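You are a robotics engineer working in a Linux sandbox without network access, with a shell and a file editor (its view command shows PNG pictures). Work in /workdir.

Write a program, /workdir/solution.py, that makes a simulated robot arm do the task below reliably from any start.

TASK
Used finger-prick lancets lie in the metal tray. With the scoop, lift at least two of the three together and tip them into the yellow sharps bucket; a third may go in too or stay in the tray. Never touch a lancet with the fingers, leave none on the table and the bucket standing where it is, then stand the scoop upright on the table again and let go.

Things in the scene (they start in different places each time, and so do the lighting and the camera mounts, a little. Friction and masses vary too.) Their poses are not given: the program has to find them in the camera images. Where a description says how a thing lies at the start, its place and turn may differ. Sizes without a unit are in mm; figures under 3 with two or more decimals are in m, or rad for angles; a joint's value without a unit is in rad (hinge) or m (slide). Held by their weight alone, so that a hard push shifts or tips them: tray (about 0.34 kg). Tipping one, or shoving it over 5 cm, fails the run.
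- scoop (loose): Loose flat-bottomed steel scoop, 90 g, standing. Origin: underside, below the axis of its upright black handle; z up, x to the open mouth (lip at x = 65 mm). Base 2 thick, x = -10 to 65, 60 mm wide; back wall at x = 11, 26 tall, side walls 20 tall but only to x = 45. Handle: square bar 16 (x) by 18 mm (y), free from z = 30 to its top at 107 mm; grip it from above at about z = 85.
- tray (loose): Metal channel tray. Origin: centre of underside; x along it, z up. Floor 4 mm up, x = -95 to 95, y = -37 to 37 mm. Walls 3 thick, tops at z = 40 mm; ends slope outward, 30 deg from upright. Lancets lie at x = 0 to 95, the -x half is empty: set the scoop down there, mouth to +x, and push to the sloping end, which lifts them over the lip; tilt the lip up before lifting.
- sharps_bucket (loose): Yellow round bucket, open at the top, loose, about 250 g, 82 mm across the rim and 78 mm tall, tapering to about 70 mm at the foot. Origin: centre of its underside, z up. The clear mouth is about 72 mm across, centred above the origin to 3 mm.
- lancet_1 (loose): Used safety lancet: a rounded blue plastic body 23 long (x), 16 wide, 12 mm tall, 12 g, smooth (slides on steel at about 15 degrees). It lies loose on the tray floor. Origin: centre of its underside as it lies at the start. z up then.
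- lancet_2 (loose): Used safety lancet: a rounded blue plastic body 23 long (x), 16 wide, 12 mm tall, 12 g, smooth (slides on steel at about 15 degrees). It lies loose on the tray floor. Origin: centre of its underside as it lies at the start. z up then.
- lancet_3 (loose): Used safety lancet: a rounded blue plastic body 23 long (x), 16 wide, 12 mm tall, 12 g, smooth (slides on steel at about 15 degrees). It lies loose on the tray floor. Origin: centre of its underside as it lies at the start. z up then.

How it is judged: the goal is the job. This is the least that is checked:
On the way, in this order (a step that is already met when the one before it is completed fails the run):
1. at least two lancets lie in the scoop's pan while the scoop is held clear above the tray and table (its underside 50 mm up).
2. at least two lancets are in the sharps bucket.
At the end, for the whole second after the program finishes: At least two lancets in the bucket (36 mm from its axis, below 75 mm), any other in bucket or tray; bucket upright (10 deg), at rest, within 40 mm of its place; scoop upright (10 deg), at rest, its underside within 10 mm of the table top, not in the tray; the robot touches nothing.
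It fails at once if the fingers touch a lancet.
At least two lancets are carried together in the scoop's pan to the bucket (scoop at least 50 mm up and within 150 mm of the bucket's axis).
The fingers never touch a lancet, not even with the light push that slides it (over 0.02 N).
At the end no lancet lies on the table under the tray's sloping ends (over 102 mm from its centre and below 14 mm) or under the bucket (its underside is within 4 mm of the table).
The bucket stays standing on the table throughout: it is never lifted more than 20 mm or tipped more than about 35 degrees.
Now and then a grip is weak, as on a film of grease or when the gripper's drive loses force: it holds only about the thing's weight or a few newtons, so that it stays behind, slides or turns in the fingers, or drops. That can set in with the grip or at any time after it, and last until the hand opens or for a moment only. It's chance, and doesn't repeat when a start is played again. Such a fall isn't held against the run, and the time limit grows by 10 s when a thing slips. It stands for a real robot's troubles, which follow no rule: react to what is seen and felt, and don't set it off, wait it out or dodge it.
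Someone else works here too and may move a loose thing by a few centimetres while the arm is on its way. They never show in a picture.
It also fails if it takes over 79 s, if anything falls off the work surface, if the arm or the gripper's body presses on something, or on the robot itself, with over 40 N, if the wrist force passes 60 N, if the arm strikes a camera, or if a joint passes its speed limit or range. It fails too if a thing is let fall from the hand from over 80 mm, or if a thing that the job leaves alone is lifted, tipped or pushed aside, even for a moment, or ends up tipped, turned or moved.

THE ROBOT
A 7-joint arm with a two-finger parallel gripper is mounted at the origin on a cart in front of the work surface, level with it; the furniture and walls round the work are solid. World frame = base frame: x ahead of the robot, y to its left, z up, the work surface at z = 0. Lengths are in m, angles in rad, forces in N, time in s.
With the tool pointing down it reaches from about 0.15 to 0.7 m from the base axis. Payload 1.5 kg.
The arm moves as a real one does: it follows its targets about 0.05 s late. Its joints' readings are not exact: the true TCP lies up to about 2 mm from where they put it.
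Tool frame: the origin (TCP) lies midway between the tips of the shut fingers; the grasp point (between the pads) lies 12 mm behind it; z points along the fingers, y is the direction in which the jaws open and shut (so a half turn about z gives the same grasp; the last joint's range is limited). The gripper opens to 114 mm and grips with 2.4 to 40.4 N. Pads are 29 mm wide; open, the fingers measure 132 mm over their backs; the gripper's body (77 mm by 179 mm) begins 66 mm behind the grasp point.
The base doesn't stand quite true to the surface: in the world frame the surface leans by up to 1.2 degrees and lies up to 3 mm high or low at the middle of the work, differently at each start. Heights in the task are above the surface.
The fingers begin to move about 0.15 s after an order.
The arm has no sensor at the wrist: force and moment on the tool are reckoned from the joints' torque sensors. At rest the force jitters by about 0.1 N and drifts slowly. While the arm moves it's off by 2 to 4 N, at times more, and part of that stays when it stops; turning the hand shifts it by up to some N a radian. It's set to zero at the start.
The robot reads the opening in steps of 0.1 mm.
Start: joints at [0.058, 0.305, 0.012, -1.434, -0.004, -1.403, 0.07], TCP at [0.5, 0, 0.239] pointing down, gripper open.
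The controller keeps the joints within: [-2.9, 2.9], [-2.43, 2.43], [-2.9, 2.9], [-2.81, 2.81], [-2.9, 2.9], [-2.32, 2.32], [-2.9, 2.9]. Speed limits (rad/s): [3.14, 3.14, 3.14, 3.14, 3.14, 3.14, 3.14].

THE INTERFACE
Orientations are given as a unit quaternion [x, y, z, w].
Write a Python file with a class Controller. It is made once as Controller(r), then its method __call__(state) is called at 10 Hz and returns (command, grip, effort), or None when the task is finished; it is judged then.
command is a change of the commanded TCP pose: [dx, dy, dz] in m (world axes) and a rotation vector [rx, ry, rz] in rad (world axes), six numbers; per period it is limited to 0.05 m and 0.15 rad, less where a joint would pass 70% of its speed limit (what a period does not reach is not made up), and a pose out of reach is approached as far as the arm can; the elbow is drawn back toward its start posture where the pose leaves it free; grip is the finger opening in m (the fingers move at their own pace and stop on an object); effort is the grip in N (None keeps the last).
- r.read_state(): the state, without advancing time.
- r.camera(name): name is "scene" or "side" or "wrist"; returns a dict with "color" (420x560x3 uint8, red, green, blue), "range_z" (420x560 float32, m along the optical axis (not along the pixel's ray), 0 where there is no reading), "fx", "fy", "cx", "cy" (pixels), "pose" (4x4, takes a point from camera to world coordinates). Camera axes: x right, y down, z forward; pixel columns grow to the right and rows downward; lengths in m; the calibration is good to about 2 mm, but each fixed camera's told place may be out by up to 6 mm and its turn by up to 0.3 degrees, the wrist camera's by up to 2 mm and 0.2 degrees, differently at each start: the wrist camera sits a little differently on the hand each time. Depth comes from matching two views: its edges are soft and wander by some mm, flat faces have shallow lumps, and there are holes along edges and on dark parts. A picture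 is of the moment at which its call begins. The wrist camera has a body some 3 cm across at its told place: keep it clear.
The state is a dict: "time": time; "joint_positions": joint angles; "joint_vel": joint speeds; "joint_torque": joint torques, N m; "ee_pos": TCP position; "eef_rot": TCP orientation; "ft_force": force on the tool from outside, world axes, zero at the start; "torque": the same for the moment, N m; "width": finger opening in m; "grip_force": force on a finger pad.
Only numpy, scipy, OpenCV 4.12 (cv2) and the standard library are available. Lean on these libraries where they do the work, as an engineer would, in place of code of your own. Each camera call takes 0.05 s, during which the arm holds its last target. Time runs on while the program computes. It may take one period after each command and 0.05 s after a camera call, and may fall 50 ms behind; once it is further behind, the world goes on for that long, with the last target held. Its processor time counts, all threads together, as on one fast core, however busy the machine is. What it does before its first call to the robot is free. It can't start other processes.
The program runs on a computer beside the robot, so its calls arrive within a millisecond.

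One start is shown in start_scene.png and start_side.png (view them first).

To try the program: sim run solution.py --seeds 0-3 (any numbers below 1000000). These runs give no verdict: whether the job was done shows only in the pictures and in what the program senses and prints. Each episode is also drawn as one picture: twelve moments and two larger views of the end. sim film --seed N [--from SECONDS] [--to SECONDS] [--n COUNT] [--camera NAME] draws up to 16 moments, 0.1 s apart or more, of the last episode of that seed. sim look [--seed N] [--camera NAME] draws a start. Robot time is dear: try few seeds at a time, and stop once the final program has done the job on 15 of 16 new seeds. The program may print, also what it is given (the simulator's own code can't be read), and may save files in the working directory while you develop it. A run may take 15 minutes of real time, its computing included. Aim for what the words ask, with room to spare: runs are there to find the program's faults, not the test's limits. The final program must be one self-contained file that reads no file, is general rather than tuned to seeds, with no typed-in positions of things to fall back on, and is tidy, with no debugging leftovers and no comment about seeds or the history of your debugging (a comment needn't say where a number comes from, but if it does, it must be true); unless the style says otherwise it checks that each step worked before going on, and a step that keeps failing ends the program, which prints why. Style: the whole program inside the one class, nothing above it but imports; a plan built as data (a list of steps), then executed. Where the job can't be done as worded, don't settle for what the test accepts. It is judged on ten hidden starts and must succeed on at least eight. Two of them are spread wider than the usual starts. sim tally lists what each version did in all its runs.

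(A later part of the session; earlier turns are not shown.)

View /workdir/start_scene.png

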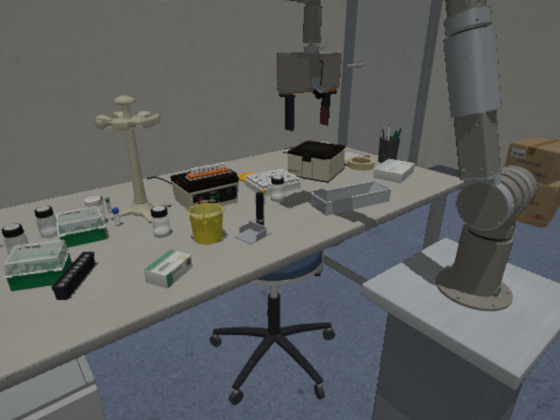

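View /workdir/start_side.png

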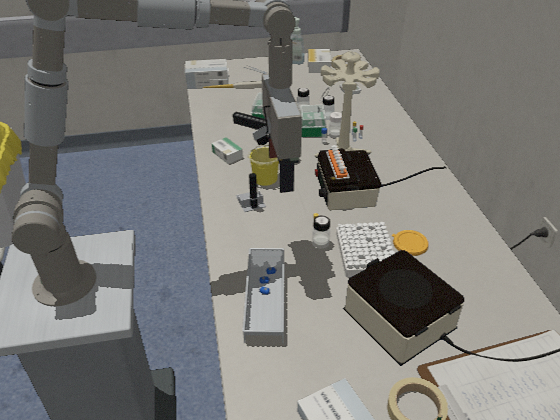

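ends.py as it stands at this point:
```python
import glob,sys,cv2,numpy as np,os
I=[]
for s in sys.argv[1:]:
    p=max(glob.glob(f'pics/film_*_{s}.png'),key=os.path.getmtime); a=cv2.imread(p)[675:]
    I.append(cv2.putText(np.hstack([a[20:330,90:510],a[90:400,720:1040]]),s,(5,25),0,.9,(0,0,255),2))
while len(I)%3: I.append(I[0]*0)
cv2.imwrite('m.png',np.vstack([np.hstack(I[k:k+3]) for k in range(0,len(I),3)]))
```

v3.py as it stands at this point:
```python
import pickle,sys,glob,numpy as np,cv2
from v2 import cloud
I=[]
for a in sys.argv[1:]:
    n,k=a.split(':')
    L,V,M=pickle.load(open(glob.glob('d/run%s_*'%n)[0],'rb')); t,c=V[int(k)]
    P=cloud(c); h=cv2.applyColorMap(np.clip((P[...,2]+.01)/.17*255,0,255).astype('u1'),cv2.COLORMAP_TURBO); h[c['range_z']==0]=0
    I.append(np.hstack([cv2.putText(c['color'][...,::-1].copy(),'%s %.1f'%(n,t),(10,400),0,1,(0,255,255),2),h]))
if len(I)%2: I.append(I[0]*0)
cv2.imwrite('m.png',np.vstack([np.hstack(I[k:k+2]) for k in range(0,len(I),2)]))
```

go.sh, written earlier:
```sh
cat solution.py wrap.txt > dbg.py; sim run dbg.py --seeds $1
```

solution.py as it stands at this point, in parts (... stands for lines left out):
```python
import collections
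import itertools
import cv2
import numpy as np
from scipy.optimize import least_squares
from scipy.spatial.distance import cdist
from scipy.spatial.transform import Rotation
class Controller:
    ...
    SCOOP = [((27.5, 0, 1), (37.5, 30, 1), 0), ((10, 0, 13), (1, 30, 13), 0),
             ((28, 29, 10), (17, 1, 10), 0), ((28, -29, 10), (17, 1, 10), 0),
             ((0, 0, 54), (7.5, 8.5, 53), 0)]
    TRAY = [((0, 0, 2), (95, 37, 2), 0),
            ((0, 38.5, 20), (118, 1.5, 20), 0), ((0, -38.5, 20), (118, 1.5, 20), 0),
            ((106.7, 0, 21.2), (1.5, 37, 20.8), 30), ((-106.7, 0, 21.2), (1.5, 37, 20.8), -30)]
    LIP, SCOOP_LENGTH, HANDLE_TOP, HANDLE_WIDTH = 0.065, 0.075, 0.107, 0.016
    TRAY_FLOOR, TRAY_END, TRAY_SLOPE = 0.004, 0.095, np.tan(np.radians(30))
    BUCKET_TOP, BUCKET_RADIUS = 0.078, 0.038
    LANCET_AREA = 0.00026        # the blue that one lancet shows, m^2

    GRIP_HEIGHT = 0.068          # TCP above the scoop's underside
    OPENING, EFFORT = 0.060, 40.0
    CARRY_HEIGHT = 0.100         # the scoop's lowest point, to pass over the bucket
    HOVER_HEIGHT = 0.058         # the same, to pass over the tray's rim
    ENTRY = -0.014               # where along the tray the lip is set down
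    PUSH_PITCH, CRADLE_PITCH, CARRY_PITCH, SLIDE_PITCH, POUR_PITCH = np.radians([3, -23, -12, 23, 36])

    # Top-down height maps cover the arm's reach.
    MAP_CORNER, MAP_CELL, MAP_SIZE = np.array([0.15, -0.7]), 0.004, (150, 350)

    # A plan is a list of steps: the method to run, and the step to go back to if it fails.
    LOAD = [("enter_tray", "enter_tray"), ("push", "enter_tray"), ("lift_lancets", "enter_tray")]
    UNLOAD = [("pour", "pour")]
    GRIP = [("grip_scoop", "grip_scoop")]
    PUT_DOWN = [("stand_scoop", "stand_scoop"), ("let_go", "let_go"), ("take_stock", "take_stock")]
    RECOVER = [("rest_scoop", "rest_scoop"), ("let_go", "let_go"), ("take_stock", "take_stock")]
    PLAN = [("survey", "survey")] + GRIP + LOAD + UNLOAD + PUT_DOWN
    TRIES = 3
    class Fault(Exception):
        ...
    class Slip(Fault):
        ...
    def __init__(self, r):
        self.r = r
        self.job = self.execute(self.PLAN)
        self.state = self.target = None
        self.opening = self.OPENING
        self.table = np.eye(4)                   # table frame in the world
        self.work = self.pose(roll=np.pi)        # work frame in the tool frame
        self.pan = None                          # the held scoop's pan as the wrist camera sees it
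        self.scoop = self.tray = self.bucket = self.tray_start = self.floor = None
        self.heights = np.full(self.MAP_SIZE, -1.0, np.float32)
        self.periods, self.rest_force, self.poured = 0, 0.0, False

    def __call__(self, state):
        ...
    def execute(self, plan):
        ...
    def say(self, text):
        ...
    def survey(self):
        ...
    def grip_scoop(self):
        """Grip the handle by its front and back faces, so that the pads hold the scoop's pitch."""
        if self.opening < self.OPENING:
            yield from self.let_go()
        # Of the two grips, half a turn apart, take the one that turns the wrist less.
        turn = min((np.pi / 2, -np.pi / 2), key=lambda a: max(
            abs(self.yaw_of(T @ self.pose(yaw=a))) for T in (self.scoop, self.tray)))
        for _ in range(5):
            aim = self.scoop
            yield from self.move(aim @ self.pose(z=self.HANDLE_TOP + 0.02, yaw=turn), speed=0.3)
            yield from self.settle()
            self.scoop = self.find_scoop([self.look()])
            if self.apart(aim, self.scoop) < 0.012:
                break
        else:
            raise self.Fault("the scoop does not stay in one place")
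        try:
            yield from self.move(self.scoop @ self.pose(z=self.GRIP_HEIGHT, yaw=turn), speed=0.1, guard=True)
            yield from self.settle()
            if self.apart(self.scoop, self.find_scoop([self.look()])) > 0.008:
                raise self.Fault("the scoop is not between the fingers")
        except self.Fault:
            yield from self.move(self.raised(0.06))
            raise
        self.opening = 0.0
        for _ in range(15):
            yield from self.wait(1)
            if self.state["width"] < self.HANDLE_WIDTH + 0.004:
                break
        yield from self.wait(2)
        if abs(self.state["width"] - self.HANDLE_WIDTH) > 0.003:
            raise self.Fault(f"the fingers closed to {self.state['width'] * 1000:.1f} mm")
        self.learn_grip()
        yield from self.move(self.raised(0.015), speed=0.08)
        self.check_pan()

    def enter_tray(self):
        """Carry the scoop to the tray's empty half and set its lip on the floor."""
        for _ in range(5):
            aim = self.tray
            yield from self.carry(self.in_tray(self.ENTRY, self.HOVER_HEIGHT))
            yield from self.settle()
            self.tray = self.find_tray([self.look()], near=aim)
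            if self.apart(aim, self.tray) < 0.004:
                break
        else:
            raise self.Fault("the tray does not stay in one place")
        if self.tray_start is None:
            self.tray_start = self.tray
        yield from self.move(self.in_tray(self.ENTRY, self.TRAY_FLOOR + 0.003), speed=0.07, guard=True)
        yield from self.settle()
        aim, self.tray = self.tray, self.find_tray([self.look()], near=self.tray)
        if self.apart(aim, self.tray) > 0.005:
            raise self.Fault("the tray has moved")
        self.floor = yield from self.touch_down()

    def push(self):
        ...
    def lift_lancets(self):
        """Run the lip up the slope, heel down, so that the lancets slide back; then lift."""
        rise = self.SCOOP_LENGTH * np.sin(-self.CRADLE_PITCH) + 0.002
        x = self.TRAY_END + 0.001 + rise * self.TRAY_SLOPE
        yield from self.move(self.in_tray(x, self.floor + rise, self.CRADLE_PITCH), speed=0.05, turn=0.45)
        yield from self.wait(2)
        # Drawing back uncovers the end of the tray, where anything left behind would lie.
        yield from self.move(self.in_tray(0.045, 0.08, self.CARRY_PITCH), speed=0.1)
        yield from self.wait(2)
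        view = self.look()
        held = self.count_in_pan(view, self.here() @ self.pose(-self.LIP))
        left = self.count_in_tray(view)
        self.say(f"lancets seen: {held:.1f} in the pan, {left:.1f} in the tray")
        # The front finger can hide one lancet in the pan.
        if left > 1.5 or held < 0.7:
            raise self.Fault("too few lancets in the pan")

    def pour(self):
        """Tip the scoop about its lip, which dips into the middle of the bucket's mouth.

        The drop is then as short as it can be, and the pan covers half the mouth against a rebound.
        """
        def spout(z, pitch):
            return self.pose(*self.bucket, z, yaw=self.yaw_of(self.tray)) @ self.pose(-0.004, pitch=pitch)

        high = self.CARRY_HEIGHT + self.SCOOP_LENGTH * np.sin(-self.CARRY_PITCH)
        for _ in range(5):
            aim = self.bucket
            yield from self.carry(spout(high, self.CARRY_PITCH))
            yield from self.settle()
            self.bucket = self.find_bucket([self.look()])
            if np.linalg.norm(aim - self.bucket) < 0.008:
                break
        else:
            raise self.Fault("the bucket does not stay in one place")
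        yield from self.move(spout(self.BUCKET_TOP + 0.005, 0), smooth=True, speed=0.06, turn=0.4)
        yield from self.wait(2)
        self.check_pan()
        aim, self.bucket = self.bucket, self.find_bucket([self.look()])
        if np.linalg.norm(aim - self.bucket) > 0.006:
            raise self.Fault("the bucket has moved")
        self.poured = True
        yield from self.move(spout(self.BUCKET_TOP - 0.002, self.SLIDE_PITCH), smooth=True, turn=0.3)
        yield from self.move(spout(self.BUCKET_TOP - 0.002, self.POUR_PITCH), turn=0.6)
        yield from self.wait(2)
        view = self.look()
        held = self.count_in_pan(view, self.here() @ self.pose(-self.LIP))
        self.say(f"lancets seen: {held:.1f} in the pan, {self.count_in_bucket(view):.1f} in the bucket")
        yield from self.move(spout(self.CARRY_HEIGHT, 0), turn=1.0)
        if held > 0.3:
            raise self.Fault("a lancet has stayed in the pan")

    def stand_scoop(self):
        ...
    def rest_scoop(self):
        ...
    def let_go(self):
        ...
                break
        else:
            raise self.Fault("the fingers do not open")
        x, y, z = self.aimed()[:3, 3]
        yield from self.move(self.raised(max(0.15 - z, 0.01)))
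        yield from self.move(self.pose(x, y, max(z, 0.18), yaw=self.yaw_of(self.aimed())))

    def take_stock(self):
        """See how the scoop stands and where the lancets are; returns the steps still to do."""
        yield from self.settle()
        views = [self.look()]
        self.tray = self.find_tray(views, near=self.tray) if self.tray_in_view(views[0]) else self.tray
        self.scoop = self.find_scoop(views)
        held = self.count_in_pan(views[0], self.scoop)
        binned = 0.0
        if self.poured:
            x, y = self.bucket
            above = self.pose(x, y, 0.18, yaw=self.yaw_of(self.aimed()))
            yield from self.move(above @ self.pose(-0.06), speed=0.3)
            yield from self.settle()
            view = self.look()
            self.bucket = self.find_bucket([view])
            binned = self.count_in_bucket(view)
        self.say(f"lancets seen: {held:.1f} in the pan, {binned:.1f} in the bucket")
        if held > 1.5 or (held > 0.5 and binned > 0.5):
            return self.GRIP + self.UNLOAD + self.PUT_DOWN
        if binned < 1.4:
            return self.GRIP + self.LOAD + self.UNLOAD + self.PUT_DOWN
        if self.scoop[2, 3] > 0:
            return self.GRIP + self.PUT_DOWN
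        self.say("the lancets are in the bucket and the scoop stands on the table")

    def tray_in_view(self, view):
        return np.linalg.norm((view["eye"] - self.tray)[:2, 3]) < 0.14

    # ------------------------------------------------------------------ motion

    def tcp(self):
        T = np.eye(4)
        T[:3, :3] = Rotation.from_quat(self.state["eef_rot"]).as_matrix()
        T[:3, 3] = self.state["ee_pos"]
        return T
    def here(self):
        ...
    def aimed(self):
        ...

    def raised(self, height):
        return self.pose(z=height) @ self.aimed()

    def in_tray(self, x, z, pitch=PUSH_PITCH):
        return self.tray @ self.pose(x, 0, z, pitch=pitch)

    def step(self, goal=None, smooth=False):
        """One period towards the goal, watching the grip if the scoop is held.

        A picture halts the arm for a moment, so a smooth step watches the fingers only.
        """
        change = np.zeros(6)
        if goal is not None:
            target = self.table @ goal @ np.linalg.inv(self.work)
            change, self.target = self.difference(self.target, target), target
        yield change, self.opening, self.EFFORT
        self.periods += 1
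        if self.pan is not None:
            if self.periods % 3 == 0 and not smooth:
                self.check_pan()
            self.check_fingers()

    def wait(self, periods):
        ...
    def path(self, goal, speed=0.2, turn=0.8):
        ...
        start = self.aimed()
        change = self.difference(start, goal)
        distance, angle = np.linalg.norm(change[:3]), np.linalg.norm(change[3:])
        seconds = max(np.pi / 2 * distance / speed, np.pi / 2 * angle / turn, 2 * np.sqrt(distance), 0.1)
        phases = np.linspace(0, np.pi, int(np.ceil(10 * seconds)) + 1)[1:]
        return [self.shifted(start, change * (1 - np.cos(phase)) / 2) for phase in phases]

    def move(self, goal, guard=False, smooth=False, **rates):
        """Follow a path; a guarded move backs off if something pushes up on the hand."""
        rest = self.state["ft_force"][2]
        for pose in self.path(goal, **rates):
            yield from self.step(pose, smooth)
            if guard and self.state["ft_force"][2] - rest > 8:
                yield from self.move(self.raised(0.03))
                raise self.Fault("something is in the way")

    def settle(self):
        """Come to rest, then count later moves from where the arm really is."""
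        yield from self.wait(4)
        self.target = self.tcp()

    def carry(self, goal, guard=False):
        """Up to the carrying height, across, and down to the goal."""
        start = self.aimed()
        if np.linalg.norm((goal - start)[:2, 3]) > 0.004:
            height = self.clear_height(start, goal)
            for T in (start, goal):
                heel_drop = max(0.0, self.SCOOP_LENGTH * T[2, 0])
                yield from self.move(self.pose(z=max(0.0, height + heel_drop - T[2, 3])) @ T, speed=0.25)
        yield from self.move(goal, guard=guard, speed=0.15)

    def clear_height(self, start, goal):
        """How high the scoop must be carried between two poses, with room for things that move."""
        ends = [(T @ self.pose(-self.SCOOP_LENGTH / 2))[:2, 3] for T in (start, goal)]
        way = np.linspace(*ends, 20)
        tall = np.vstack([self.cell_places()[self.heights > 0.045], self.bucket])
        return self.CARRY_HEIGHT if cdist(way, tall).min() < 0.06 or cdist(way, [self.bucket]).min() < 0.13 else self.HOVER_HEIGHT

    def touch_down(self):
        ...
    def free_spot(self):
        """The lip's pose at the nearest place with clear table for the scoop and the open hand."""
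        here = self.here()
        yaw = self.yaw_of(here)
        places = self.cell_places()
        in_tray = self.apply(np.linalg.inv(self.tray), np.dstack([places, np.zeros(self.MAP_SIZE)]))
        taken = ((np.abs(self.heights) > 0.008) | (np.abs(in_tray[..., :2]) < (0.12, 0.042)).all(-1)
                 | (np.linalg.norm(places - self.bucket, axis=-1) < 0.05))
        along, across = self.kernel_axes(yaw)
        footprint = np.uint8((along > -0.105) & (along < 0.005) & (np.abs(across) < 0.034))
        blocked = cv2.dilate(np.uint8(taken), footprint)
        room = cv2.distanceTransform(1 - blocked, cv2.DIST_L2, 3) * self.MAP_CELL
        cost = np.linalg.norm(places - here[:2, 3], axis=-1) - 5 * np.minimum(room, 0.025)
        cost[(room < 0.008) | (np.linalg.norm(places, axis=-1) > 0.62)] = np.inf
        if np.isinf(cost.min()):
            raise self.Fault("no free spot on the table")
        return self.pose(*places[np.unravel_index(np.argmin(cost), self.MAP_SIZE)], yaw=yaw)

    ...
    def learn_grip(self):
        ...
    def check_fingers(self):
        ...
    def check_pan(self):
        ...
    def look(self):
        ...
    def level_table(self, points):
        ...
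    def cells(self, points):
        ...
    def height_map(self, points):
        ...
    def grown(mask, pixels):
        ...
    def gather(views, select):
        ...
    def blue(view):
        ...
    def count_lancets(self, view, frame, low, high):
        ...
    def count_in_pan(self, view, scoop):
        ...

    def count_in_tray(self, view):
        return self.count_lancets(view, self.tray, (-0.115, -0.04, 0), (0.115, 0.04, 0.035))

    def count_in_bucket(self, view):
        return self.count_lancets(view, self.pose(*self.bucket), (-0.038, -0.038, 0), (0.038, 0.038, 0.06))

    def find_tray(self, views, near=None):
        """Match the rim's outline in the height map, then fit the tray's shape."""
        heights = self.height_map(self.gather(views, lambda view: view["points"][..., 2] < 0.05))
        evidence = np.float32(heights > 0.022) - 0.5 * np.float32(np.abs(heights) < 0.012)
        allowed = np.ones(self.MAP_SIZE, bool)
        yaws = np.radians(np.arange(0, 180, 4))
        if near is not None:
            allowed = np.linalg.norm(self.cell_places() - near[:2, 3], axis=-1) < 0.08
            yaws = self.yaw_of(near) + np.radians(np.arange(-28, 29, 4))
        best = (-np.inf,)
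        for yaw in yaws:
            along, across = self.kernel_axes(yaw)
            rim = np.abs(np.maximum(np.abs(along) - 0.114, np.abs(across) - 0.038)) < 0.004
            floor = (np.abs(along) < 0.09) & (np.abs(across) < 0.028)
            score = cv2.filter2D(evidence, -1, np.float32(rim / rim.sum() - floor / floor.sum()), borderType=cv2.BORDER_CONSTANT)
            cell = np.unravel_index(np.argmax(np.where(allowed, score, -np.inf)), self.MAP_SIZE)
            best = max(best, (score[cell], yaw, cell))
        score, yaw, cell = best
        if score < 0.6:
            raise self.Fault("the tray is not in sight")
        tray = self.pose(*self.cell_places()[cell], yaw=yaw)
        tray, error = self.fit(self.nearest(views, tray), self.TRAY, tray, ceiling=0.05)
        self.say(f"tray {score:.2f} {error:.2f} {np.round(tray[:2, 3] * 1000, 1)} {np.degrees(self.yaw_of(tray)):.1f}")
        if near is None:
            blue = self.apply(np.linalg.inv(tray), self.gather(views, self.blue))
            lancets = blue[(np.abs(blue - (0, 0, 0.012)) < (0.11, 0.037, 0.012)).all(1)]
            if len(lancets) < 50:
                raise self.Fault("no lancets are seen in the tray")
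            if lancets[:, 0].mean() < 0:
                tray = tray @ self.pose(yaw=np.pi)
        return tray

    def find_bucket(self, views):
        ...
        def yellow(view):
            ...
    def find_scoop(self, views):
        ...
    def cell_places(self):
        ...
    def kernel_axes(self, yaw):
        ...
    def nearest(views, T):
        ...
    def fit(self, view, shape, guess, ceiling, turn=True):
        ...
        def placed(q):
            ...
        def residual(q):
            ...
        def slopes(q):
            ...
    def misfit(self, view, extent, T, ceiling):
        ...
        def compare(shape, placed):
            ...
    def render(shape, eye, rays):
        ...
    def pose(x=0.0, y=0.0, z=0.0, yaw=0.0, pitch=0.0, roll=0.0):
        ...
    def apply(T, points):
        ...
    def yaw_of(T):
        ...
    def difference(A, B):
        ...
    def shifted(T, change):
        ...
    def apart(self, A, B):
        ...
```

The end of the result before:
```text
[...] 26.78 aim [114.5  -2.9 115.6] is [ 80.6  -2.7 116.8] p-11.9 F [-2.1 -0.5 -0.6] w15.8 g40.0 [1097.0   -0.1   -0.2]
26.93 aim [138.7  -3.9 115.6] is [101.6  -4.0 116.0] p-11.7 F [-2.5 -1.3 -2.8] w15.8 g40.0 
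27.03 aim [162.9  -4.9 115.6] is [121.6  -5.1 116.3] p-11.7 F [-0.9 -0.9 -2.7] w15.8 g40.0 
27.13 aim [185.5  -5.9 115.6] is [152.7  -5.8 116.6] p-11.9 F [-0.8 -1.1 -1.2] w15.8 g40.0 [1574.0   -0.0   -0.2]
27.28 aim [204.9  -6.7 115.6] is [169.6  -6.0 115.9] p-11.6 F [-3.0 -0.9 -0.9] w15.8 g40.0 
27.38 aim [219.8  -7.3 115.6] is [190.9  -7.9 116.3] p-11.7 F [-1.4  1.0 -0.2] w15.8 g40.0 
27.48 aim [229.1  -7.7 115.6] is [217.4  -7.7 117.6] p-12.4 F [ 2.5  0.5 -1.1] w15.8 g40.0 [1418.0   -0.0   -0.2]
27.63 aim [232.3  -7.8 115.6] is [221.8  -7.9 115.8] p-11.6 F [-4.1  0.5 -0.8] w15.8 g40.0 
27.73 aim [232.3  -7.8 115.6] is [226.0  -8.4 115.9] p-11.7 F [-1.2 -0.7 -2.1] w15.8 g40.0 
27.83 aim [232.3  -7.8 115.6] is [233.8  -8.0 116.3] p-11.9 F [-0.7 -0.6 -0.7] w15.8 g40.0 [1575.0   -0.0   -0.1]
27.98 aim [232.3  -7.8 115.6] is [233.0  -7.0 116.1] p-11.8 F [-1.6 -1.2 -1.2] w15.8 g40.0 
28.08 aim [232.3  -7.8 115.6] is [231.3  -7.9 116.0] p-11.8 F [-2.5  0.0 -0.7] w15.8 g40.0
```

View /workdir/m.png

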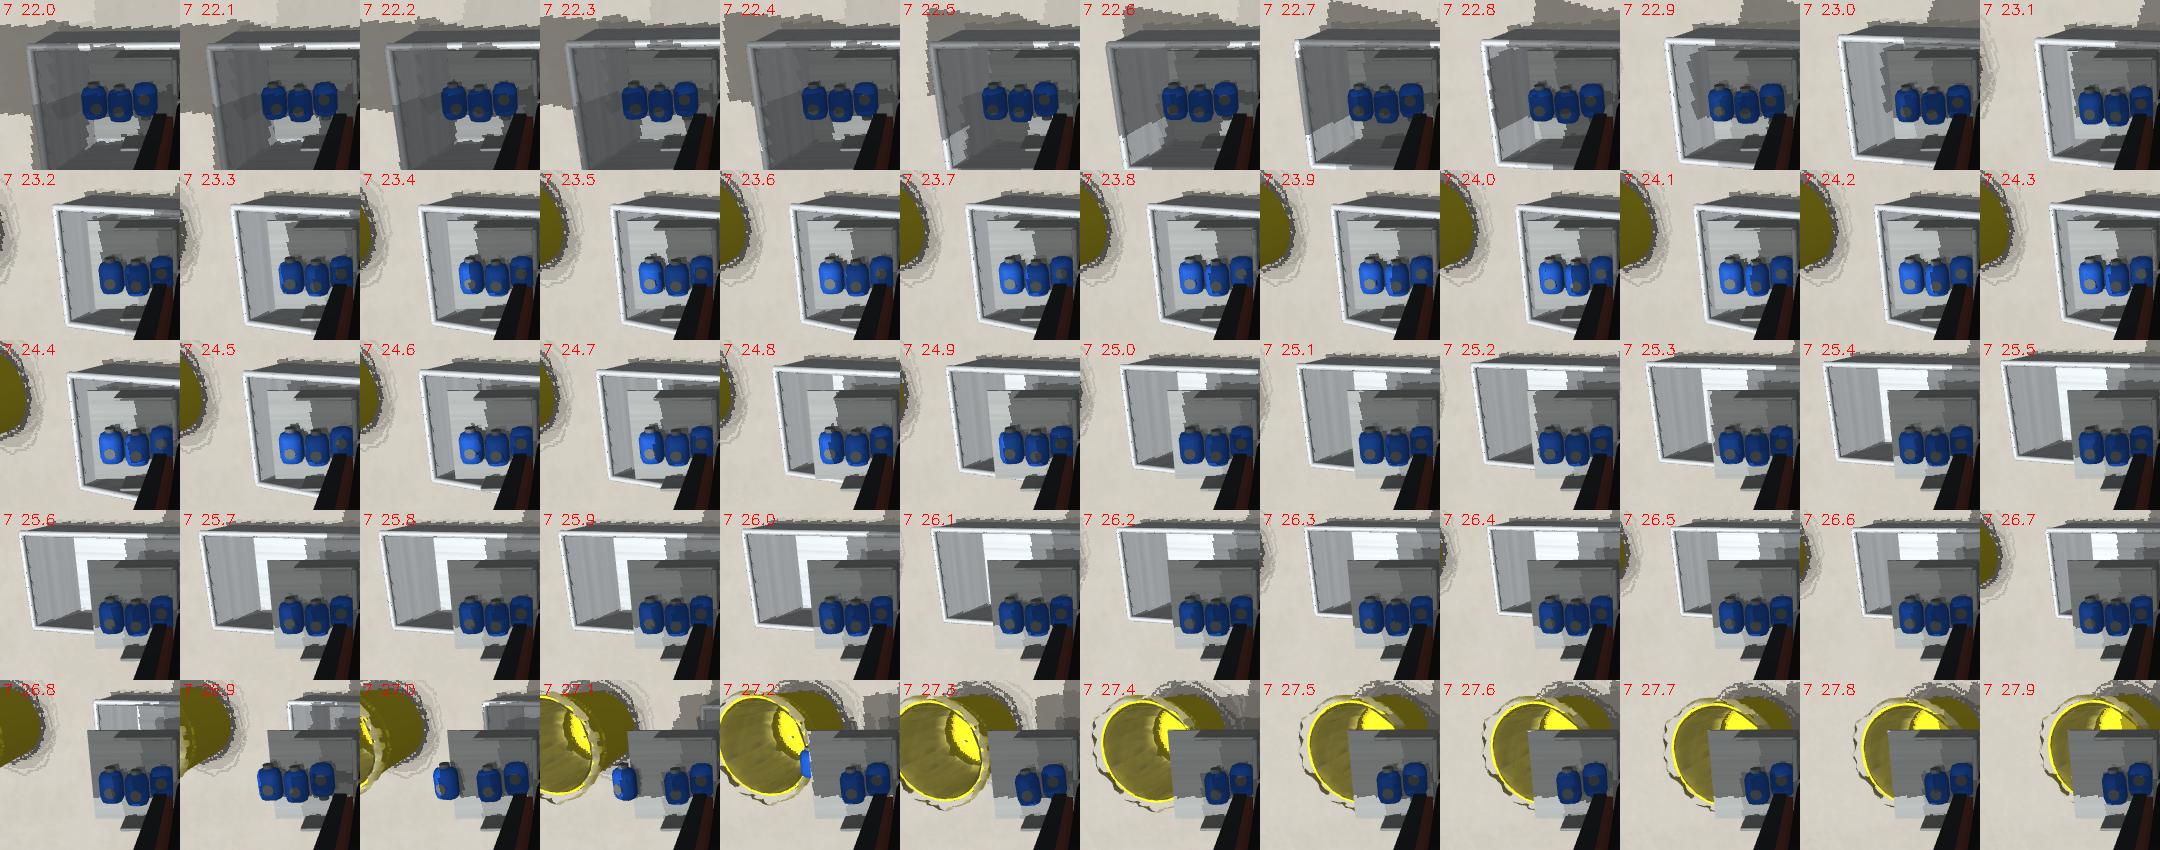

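```bash
cd /workdir; cat > edit.py <<'E'
s=open('solution.py').read()
def sub(a,b,new):
    global s
    i=s.index(a); j=s.index(b,i); s=s[:i]+new+s[j:]
def rep(a,b):
    global s
    assert a in s,a
    s=s.replace(a,b)
rep("[3, -23, -12, 23, 36]","[3, -23, -18, 23, 36]")
rep("self.in_tray(0.045, 0.08, self.CARRY_PITCH), speed=0.1)\n        yield from self.wait(2)","self.in_tray(0.045, 0.088, self.CARRY_PITCH), smooth=True, speed=0.1)\n        yield from self.wait(3)")
rep("self.carry(spout(high, self.CARRY_PITCH))","self.carry(spout(high, self.CARRY_PITCH), loaded=True)")
rep("            yield from self.carry(self.in_tray(self.ENTRY, self.HOVER_HEIGHT))","            yield from self.carry(self.in_tray(self.ENTRY, self.HOVER_HEIGHT), loaded=self.loaded)")
sub("    def carry(","    def clear_height",'''    def carry(self, goal, guard=False):
        """Up to the carrying height, across, and down to the goal; gently with lancets aboard."""
        start = self.aimed()
        if np.linalg.norm((goal - start)[:2, 3]) > 0.004:
            height = self.clear_height(start, goal)
            for T in (start, goal):
                heel_drop = max(0.0, self.SCOOP_LENGTH * T[2, 0])
                above = self.pose(z=max(0.0, height + heel_drop - T[2, 3])) @ T
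                yield from self.move(above, speed=0.17 if self.loaded else 0.25)
        yield from self.move(goal, guard=guard, speed=0.15)

''')
s=s.replace(", loaded=self.loaded)",")").replace(", loaded=True)",")").replace(", smooth=True","").replace(" smooth=False,","").replace("self.step(pose, smooth)","self.step(pose, picture=not self.loaded)")
sub("    def step(self","        change = np.zeros(6)",'''    def step(self, goal=None, picture=True):
        """One period towards the goal, watching the grip if the scoop is held."""
''')
rep("if self.periods % 3 == 0 and not smooth:","if picture and self.periods % 3 == 0:")
rep('''        """Follow a path; a guarded move backs off if something pushes up on the hand."""''','''        """Follow a path; a guarded move backs off if something pushes up on the hand.

        A picture halts the arm with a jolt that can throw lancets off the pan, so with
        lancets aboard the pan is checked only between moves.
        """''')
rep('''                raise self.Fault("something is in the way")
''','''                raise self.Fault("something is in the way")
        if self.pan is not None and self.loaded:
            self.check_pan()
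''')
rep('''        rise = self.SCOOP_LENGTH * np.sin(-self.CRADLE''','''        self.loaded = True
        rise = self.SCOOP_LENGTH * np.sin(-self.CRADLE''')
rep('''        yield from self.move(spout(self.CARRY_HEIGHT, 0), turn=1.0)
        if held > 0.3:''','''        self.loaded = held > 0.3
        yield from self.move(spout(self.CARRY_HEIGHT, 0), turn=0.9)
        if self.loaded:''')
rep("self.periods, self.rest_force, self.poured = 0, 0.0, False","self.loaded = self.poured = False\n        self.periods, self.rest_force = 0, 0.0")
rep("        yield from self.wait(2)\n        self.check_pan()\n","        yield from self.wait(2)\n")
rep("5 * np.minimum(room, 0.025)","7 * np.minimum(room, 0.035)")
sub("    def take_stock","    # ------------------------------------------------------------------ motion",'''    def take_stock(self):
        """See how the scoop stands and where the lancets are; returns the steps still to do."""
        yield from self.settle()
        views = [self.look()]
        if np.linalg.norm((self.here() - self.tray)[:2, 3]) < 0.1:
            self.tray = self.find_tray(views, near=self.tray)
        self.scoop = self.find_scoop(views)
        held, binned = self.count_in_pan(views[0], self.scoop), 0.0
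        if self.poured:
            # The camera sits 60 mm or so to the +x side of the hand.
            yield from self.move(self.pose(*self.bucket, 0.2, self.yaw_of(self.aimed())) @ self.pose(-0.06), speed=0.3)
            yield from self.settle()
            views.append(self.look())
            self.bucket = self.find_bucket(views[1:])
            binned = self.count_in_bucket(views[1])
        spilt = max(self.count_on_table(view) for view in views)
        self.say(f"lancets seen: {held:.1f} in the pan, {binned:.1f} in the bucket, {spilt:.1f} on the table")
        self.loaded = held > 0.3
        if held > 1.15 or (self.loaded and binned > 0.5):
            return self.GRIP + self.UNLOAD + self.PUT_DOWN
        if binned < 1.15:
            return self.GRIP + self.LOAD + self.UNLOAD + self.PUT_DOWN
        if self.scoop[2, 3] > 0:
            return self.GRIP + self.PUT_DOWN
        if spilt > 0.3:
            self.say("NOT done: a lancet lies on the table, where the scoop cannot get under it")
        else:
            self.say("the lancets are in the bucket and the scoop stands on the table")

''')
rep('''    def find_tray(''','''    def count_on_table(self, view):
        near_table = self.count_lancets(view, np.eye(4), (0, -1, 0), (1, 1, 0.025))
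        return max(0.0, near_table - self.count_in_tray(view) - self.count_in_bucket(view) - self.count_in_pan(view, self.scoop))

    def find_tray(''')
open('solution.py','w').write(s)
E
python3 edit.py; sh go.sh 7; sh go.sh 12-18;  python3 ends.py 7 12 13 14 15 16 17 18
```

View /workdir/m.png

```text
seed 7: ran (43.61 s, 1.31 s of it while the program computed)
  peaks (forces smoothed over 0.04 s; joint_speed as a share of its limit): {'wrist_N': 5.56, 'joint_speed': 0.44}
  printed:
    [ 21.8 s] lip 0.2 mm from the slope, tray shifted 0.2 mm
    [ 25.6 s] lancets seen: 2.7 in the pan, 0.0 in the tray
    [ 33.5 s] lancets seen: 0.0 in the pan, 1.4 in the bucket
    [ 42.3 s] lancets seen: 0.0 in the pan, 2.8 in the bucket, 0.0 on the table
    [ 42.3 s] the lancets are in the bucket and the scoop stands on the table
    d/run15_1705.pkl
1 run
seed 12: ran (42.12 s, 1.32 s of it while the program computed)
  peaks (forces smoothed over 0.04 s; joint_speed as a share of its limit): {'wrist_N': 7.68, 'joint_speed': 0.46}
  printed:
    [ 20.1 s] lip -0.6 mm from the slope, tray shifted 0.6 mm
    [ 24.0 s] lancets seen: 1.8 in the pan, 0.0 in the tray
    [ 32.1 s] lancets seen: 0.0 in the pan, 1.7 in the bucket
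    [ 40.8 s] lancets seen: 0.0 in the pan, 2.6 in the bucket, 0.0 on the table
    [ 40.8 s] the lancets are in the bucket and the scoop stands on the table
    d/run17_13703.pkl
seed 13: ran (17.58 s, 1.78 s of it while the program computed)
  peaks (forces smoothed over 0.04 s; joint_speed as a share of its limit): {'wrist_N': 5.21, 'joint_speed': 0.66}; upsets: ['scoop was moved 32 mm at 4.1 s']
  printed:
    [  9.2 s] grip_scoop: the fingers closed to 20.0 mm
    [ 11.7 s] grip_scoop: no upright scoop is in sight
    [ 16.3 s] grip_scoop: the fingers closed to 20.4 mm
    [ 16.3 s] giving up: grip_scoop keeps failing
    d/run16_2803.pkl
seed 14: ran (42.44 s, 1.34 s of it while the program computed)
  peaks (forces smoothed over 0.04 s; joint_speed as a share of its limit): {'wrist_N': 7.15, 'joint_speed': 0.51}
  printed:
    [ 20.4 s] lip -0.3 mm from the slope, tray shifted 0.6 mm
    [ 24.3 s] lancets seen: 2.1 in the pan, 0.0 in the tray
    [ 32.4 s] lancets seen: 0.0 in the pan, 2.3 in the bucket
    [ 41.1 s] lancets seen: 0.0 in the pan, 2.3 in the bucket, 0.0 on the table
    [ 41.1 s] the lancets are in the bucket and the scoop stands on the table
    d/run18_12352.pkl
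seed 15: ran (44.92 s, 1.32 s of it while the program computed)
  peaks (forces smoothed over 0.04 s; joint_speed as a share of its limit): {'wrist_N': 7.07, 'joint_speed': 0.47}
  printed:
    [ 20.9 s] lip 0.6 mm from the slope, tray shifted 0.3 mm
    [ 24.9 s] lancets seen: 2.4 in the pan, 0.0 in the tray
    [ 35.0 s] lancets seen: 0.0 in the pan, 2.6 in the bucket
    [ 43.6 s] lancets seen: 0.0 in the pan, 2.7 in the bucket, 0.0 on the table
    [ 43.6 s] the lancets are in the bucket and the scoop stands on the table
    d/run20_2176.pkl
seed 16: ran (44.69 s, 1.54 s of it while the program computed)
  peaks (forces smoothed over 0.04 s; joint_speed as a share of its limit): {'wrist_N': 5.88, 'joint_speed': 0.39}; upsets: ['scoop was moved 20 mm at 4.1 s']
  printed:
    [ 22.5 s] lip 0.1 mm from the slope, tray shifted 0.5 mm
    [ 26.5 s] lancets seen: 2.6 in the pan, 0.0 in the tray
    [ 34.4 s] lancets seen: 0.0 in the pan, 3.0 in the bucket
    [ 43.3 s] lancets seen: 0.0 in the pan, 2.8 in the bucket, 0.0 on the table
    [ 43.3 s] the lancets are in the bucket and the scoop stands on the table
    d/run19_10065.pkl
seed 17: ran (44.94 s, 1.44 s of it while the program computed)
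  peaks (forces smoothed over 0.04 s; joint_speed as a share of its limit): {'wrist_N': 5.59, 'joint_speed': 0.39}
  printed:
    [ 21.0 s] lip -0.1 mm from the slope, tray shifted 1.1 mm
    [ 25.1 s] lancets seen: 1.7 in the pan, 0.0 in the tray
    [ 34.5 s] lancets seen: 0.0 in the pan, 1.7 in the bucket
    [ 43.6 s] lancets seen: 0.0 in the pan, 2.3 in the bucket, 0.0 on the table
    [ 43.6 s] the lancets are in the bucket and the scoop stands on the table
    d/run21_1192.pkl
seed 18: ran (43.75 s, 1.55 s of it while the program computed)
  peaks (forces smoothed over 0.04 s; joint_speed as a share of its limit): {'wrist_N': 5.38, 'joint_speed': 0.4}; upsets: ['scoop was moved 35 mm at 4.2 s']
  printed:
    [ 20.9 s] lip 0.1 mm from the slope, tray shifted 0.5 mm
    [ 24.8 s] lancets seen: 2.5 in the pan, 0.0 in the tray
    [ 33.8 s] lancets seen: 0.0 in the pan, 2.0 in the bucket
    [ 42.4 s] lancets seen: 0.0 in the pan, 2.7 in the bucket, 0.0 on the table
    [ 42.4 s] the lancets are in the bucket and the scoop stands on the table
    d/run22_7.pkl
7 run
```

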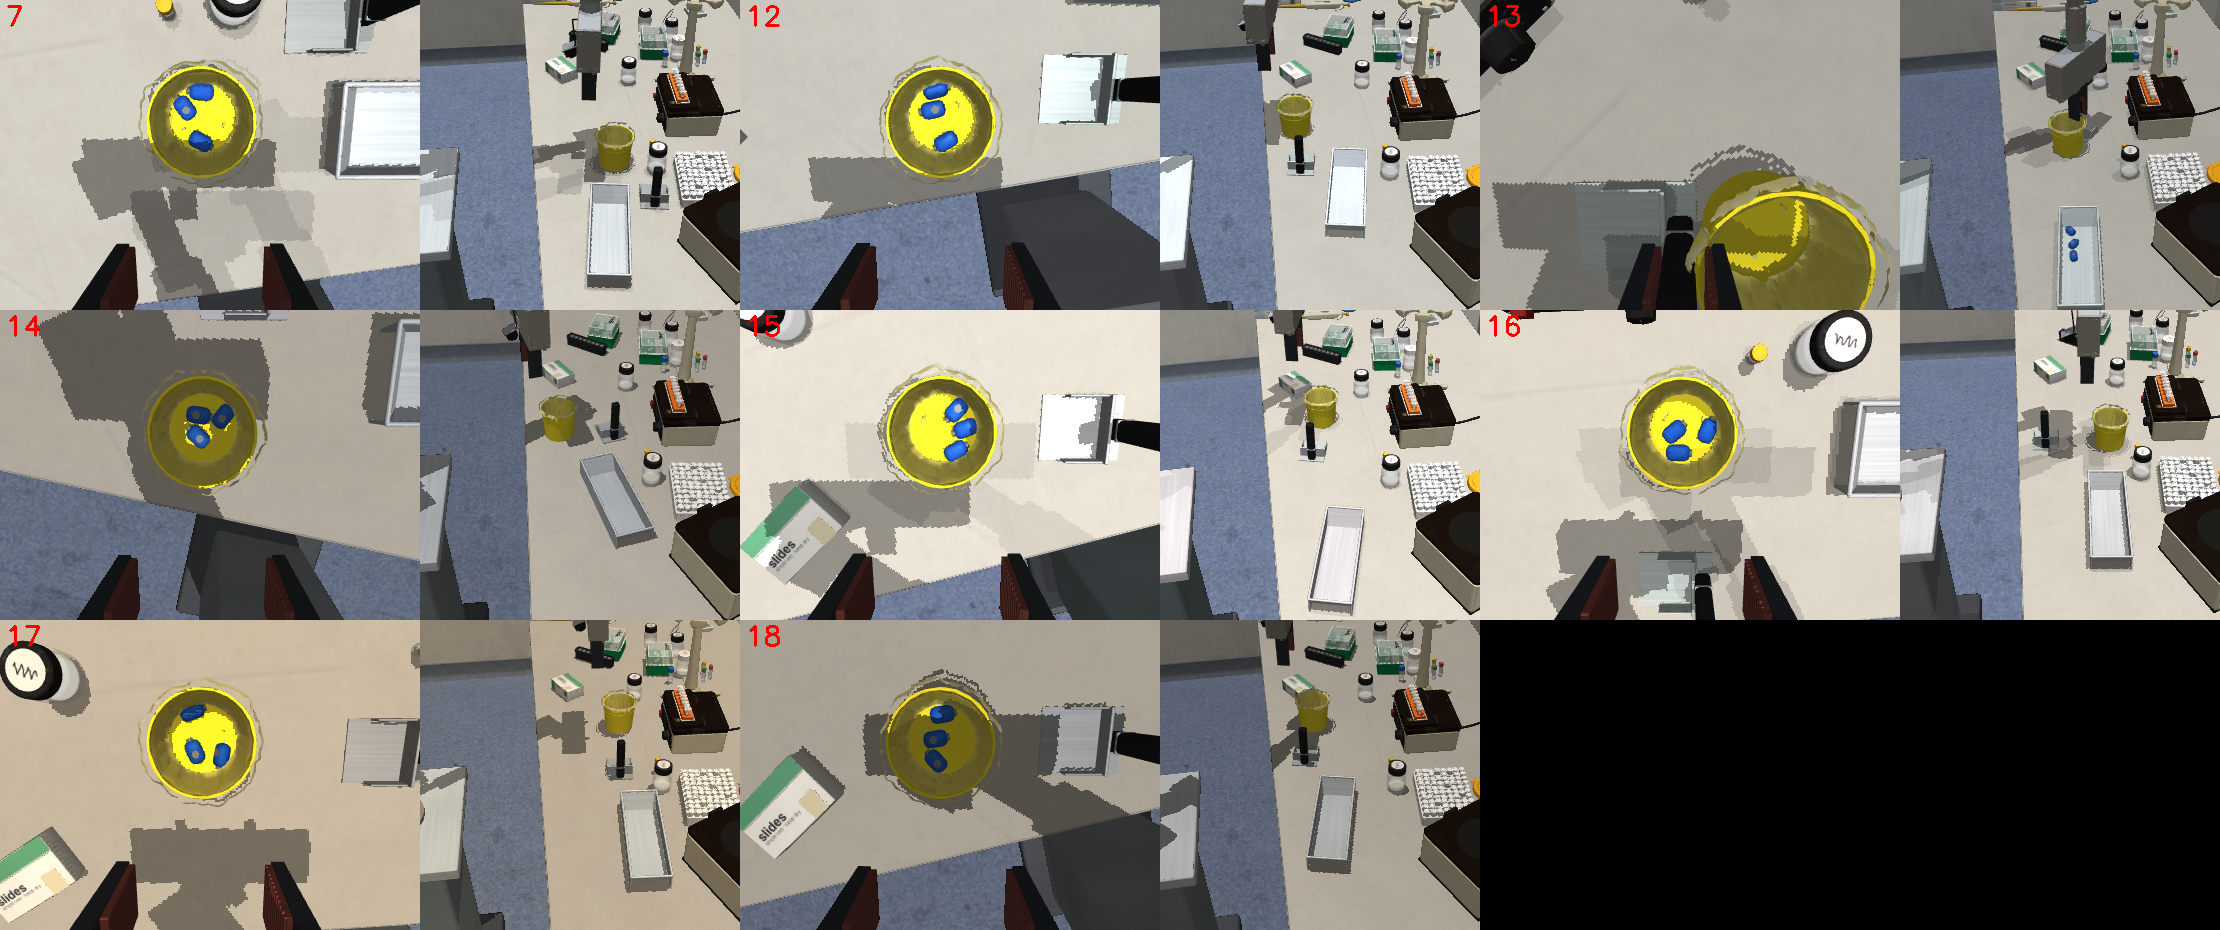

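```bash
cd /workdir; grep -A26 "^seed 13:" out.txt; python3 v3.py 16:1 16:2 16:3 16:4 16:5 16:6
```

View /workdir/m.png

```text
seed 13: ran (17.58 s, 1.78 s of it while the program computed)
  peaks (forces smoothed over 0.04 s; joint_speed as a share of its limit): {'wrist_N': 5.21, 'joint_speed': 0.66}; upsets: ['scoop was moved 32 mm at 4.1 s']
  printed:
    [  3.0 s] tray 1.33 1.74 [ 448.6 -217.3] 81.5
    [  3.0 s] bucket 0.97 [485.6 122.9] r 0.0379
    [  3.0 s] scoop 1.54 0.00019 [524.1 200.2] 43.6
    [  3.0 s] survey: done
    [  5.5 s] scoop 2.01 0.00101 [504.5 172.5] 44.9
    [  6.5 s] scoop 2.06 0.00087 [505.4 172.2] 46.0
    [  8.1 s] scoop 1.96 0.00023 [505.5 172.7] 45.3
    [  9.2 s] grip_scoop: the fingers closed to 20.0 mm
    [ 11.7 s] scoop 4.98 0.00083 [504.7 170.6] -159.0
    [ 11.7 s] grip_scoop: no upright scoop is in sight
    [ 12.5 s] scoop 2.14 0.00081 [505.2 171.3] 47.6
    [ 14.1 s] scoop 2.17 0.00021 [505.3 171.9] 46.5
    [ 16.3 s] grip_scoop: the fingers closed to 20.4 mm
    [ 16.3 s] giving up: grip_scoop keeps failing
    d/run16_2803.pkl
seed 14: ran (42.44 s, 1.34 s of it while the program computed)
  peaks (forces smoothed over 0.04 s; joint_speed as a share of its limit): {'wrist_N': 7.15, 'joint_speed': 0.51}
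  printed:
    [  3.0 s] tray 1.36 1.65 [508.  -42.9] 102.3
    [  3.0 s] bucket 0.93 [407.1 208.9] r 0.0377
    [  3.0 s] scoop 1.53 0.00021 [558.1 239.6] 121.0
    [  3.0 s] survey: done
    [  5.2 s] scoop 1.53 0.00085 [559.1 239.8] 121.5
    [  6.8 s] scoop 1.54 0.00092 [559.3 239.6] 121.2
```

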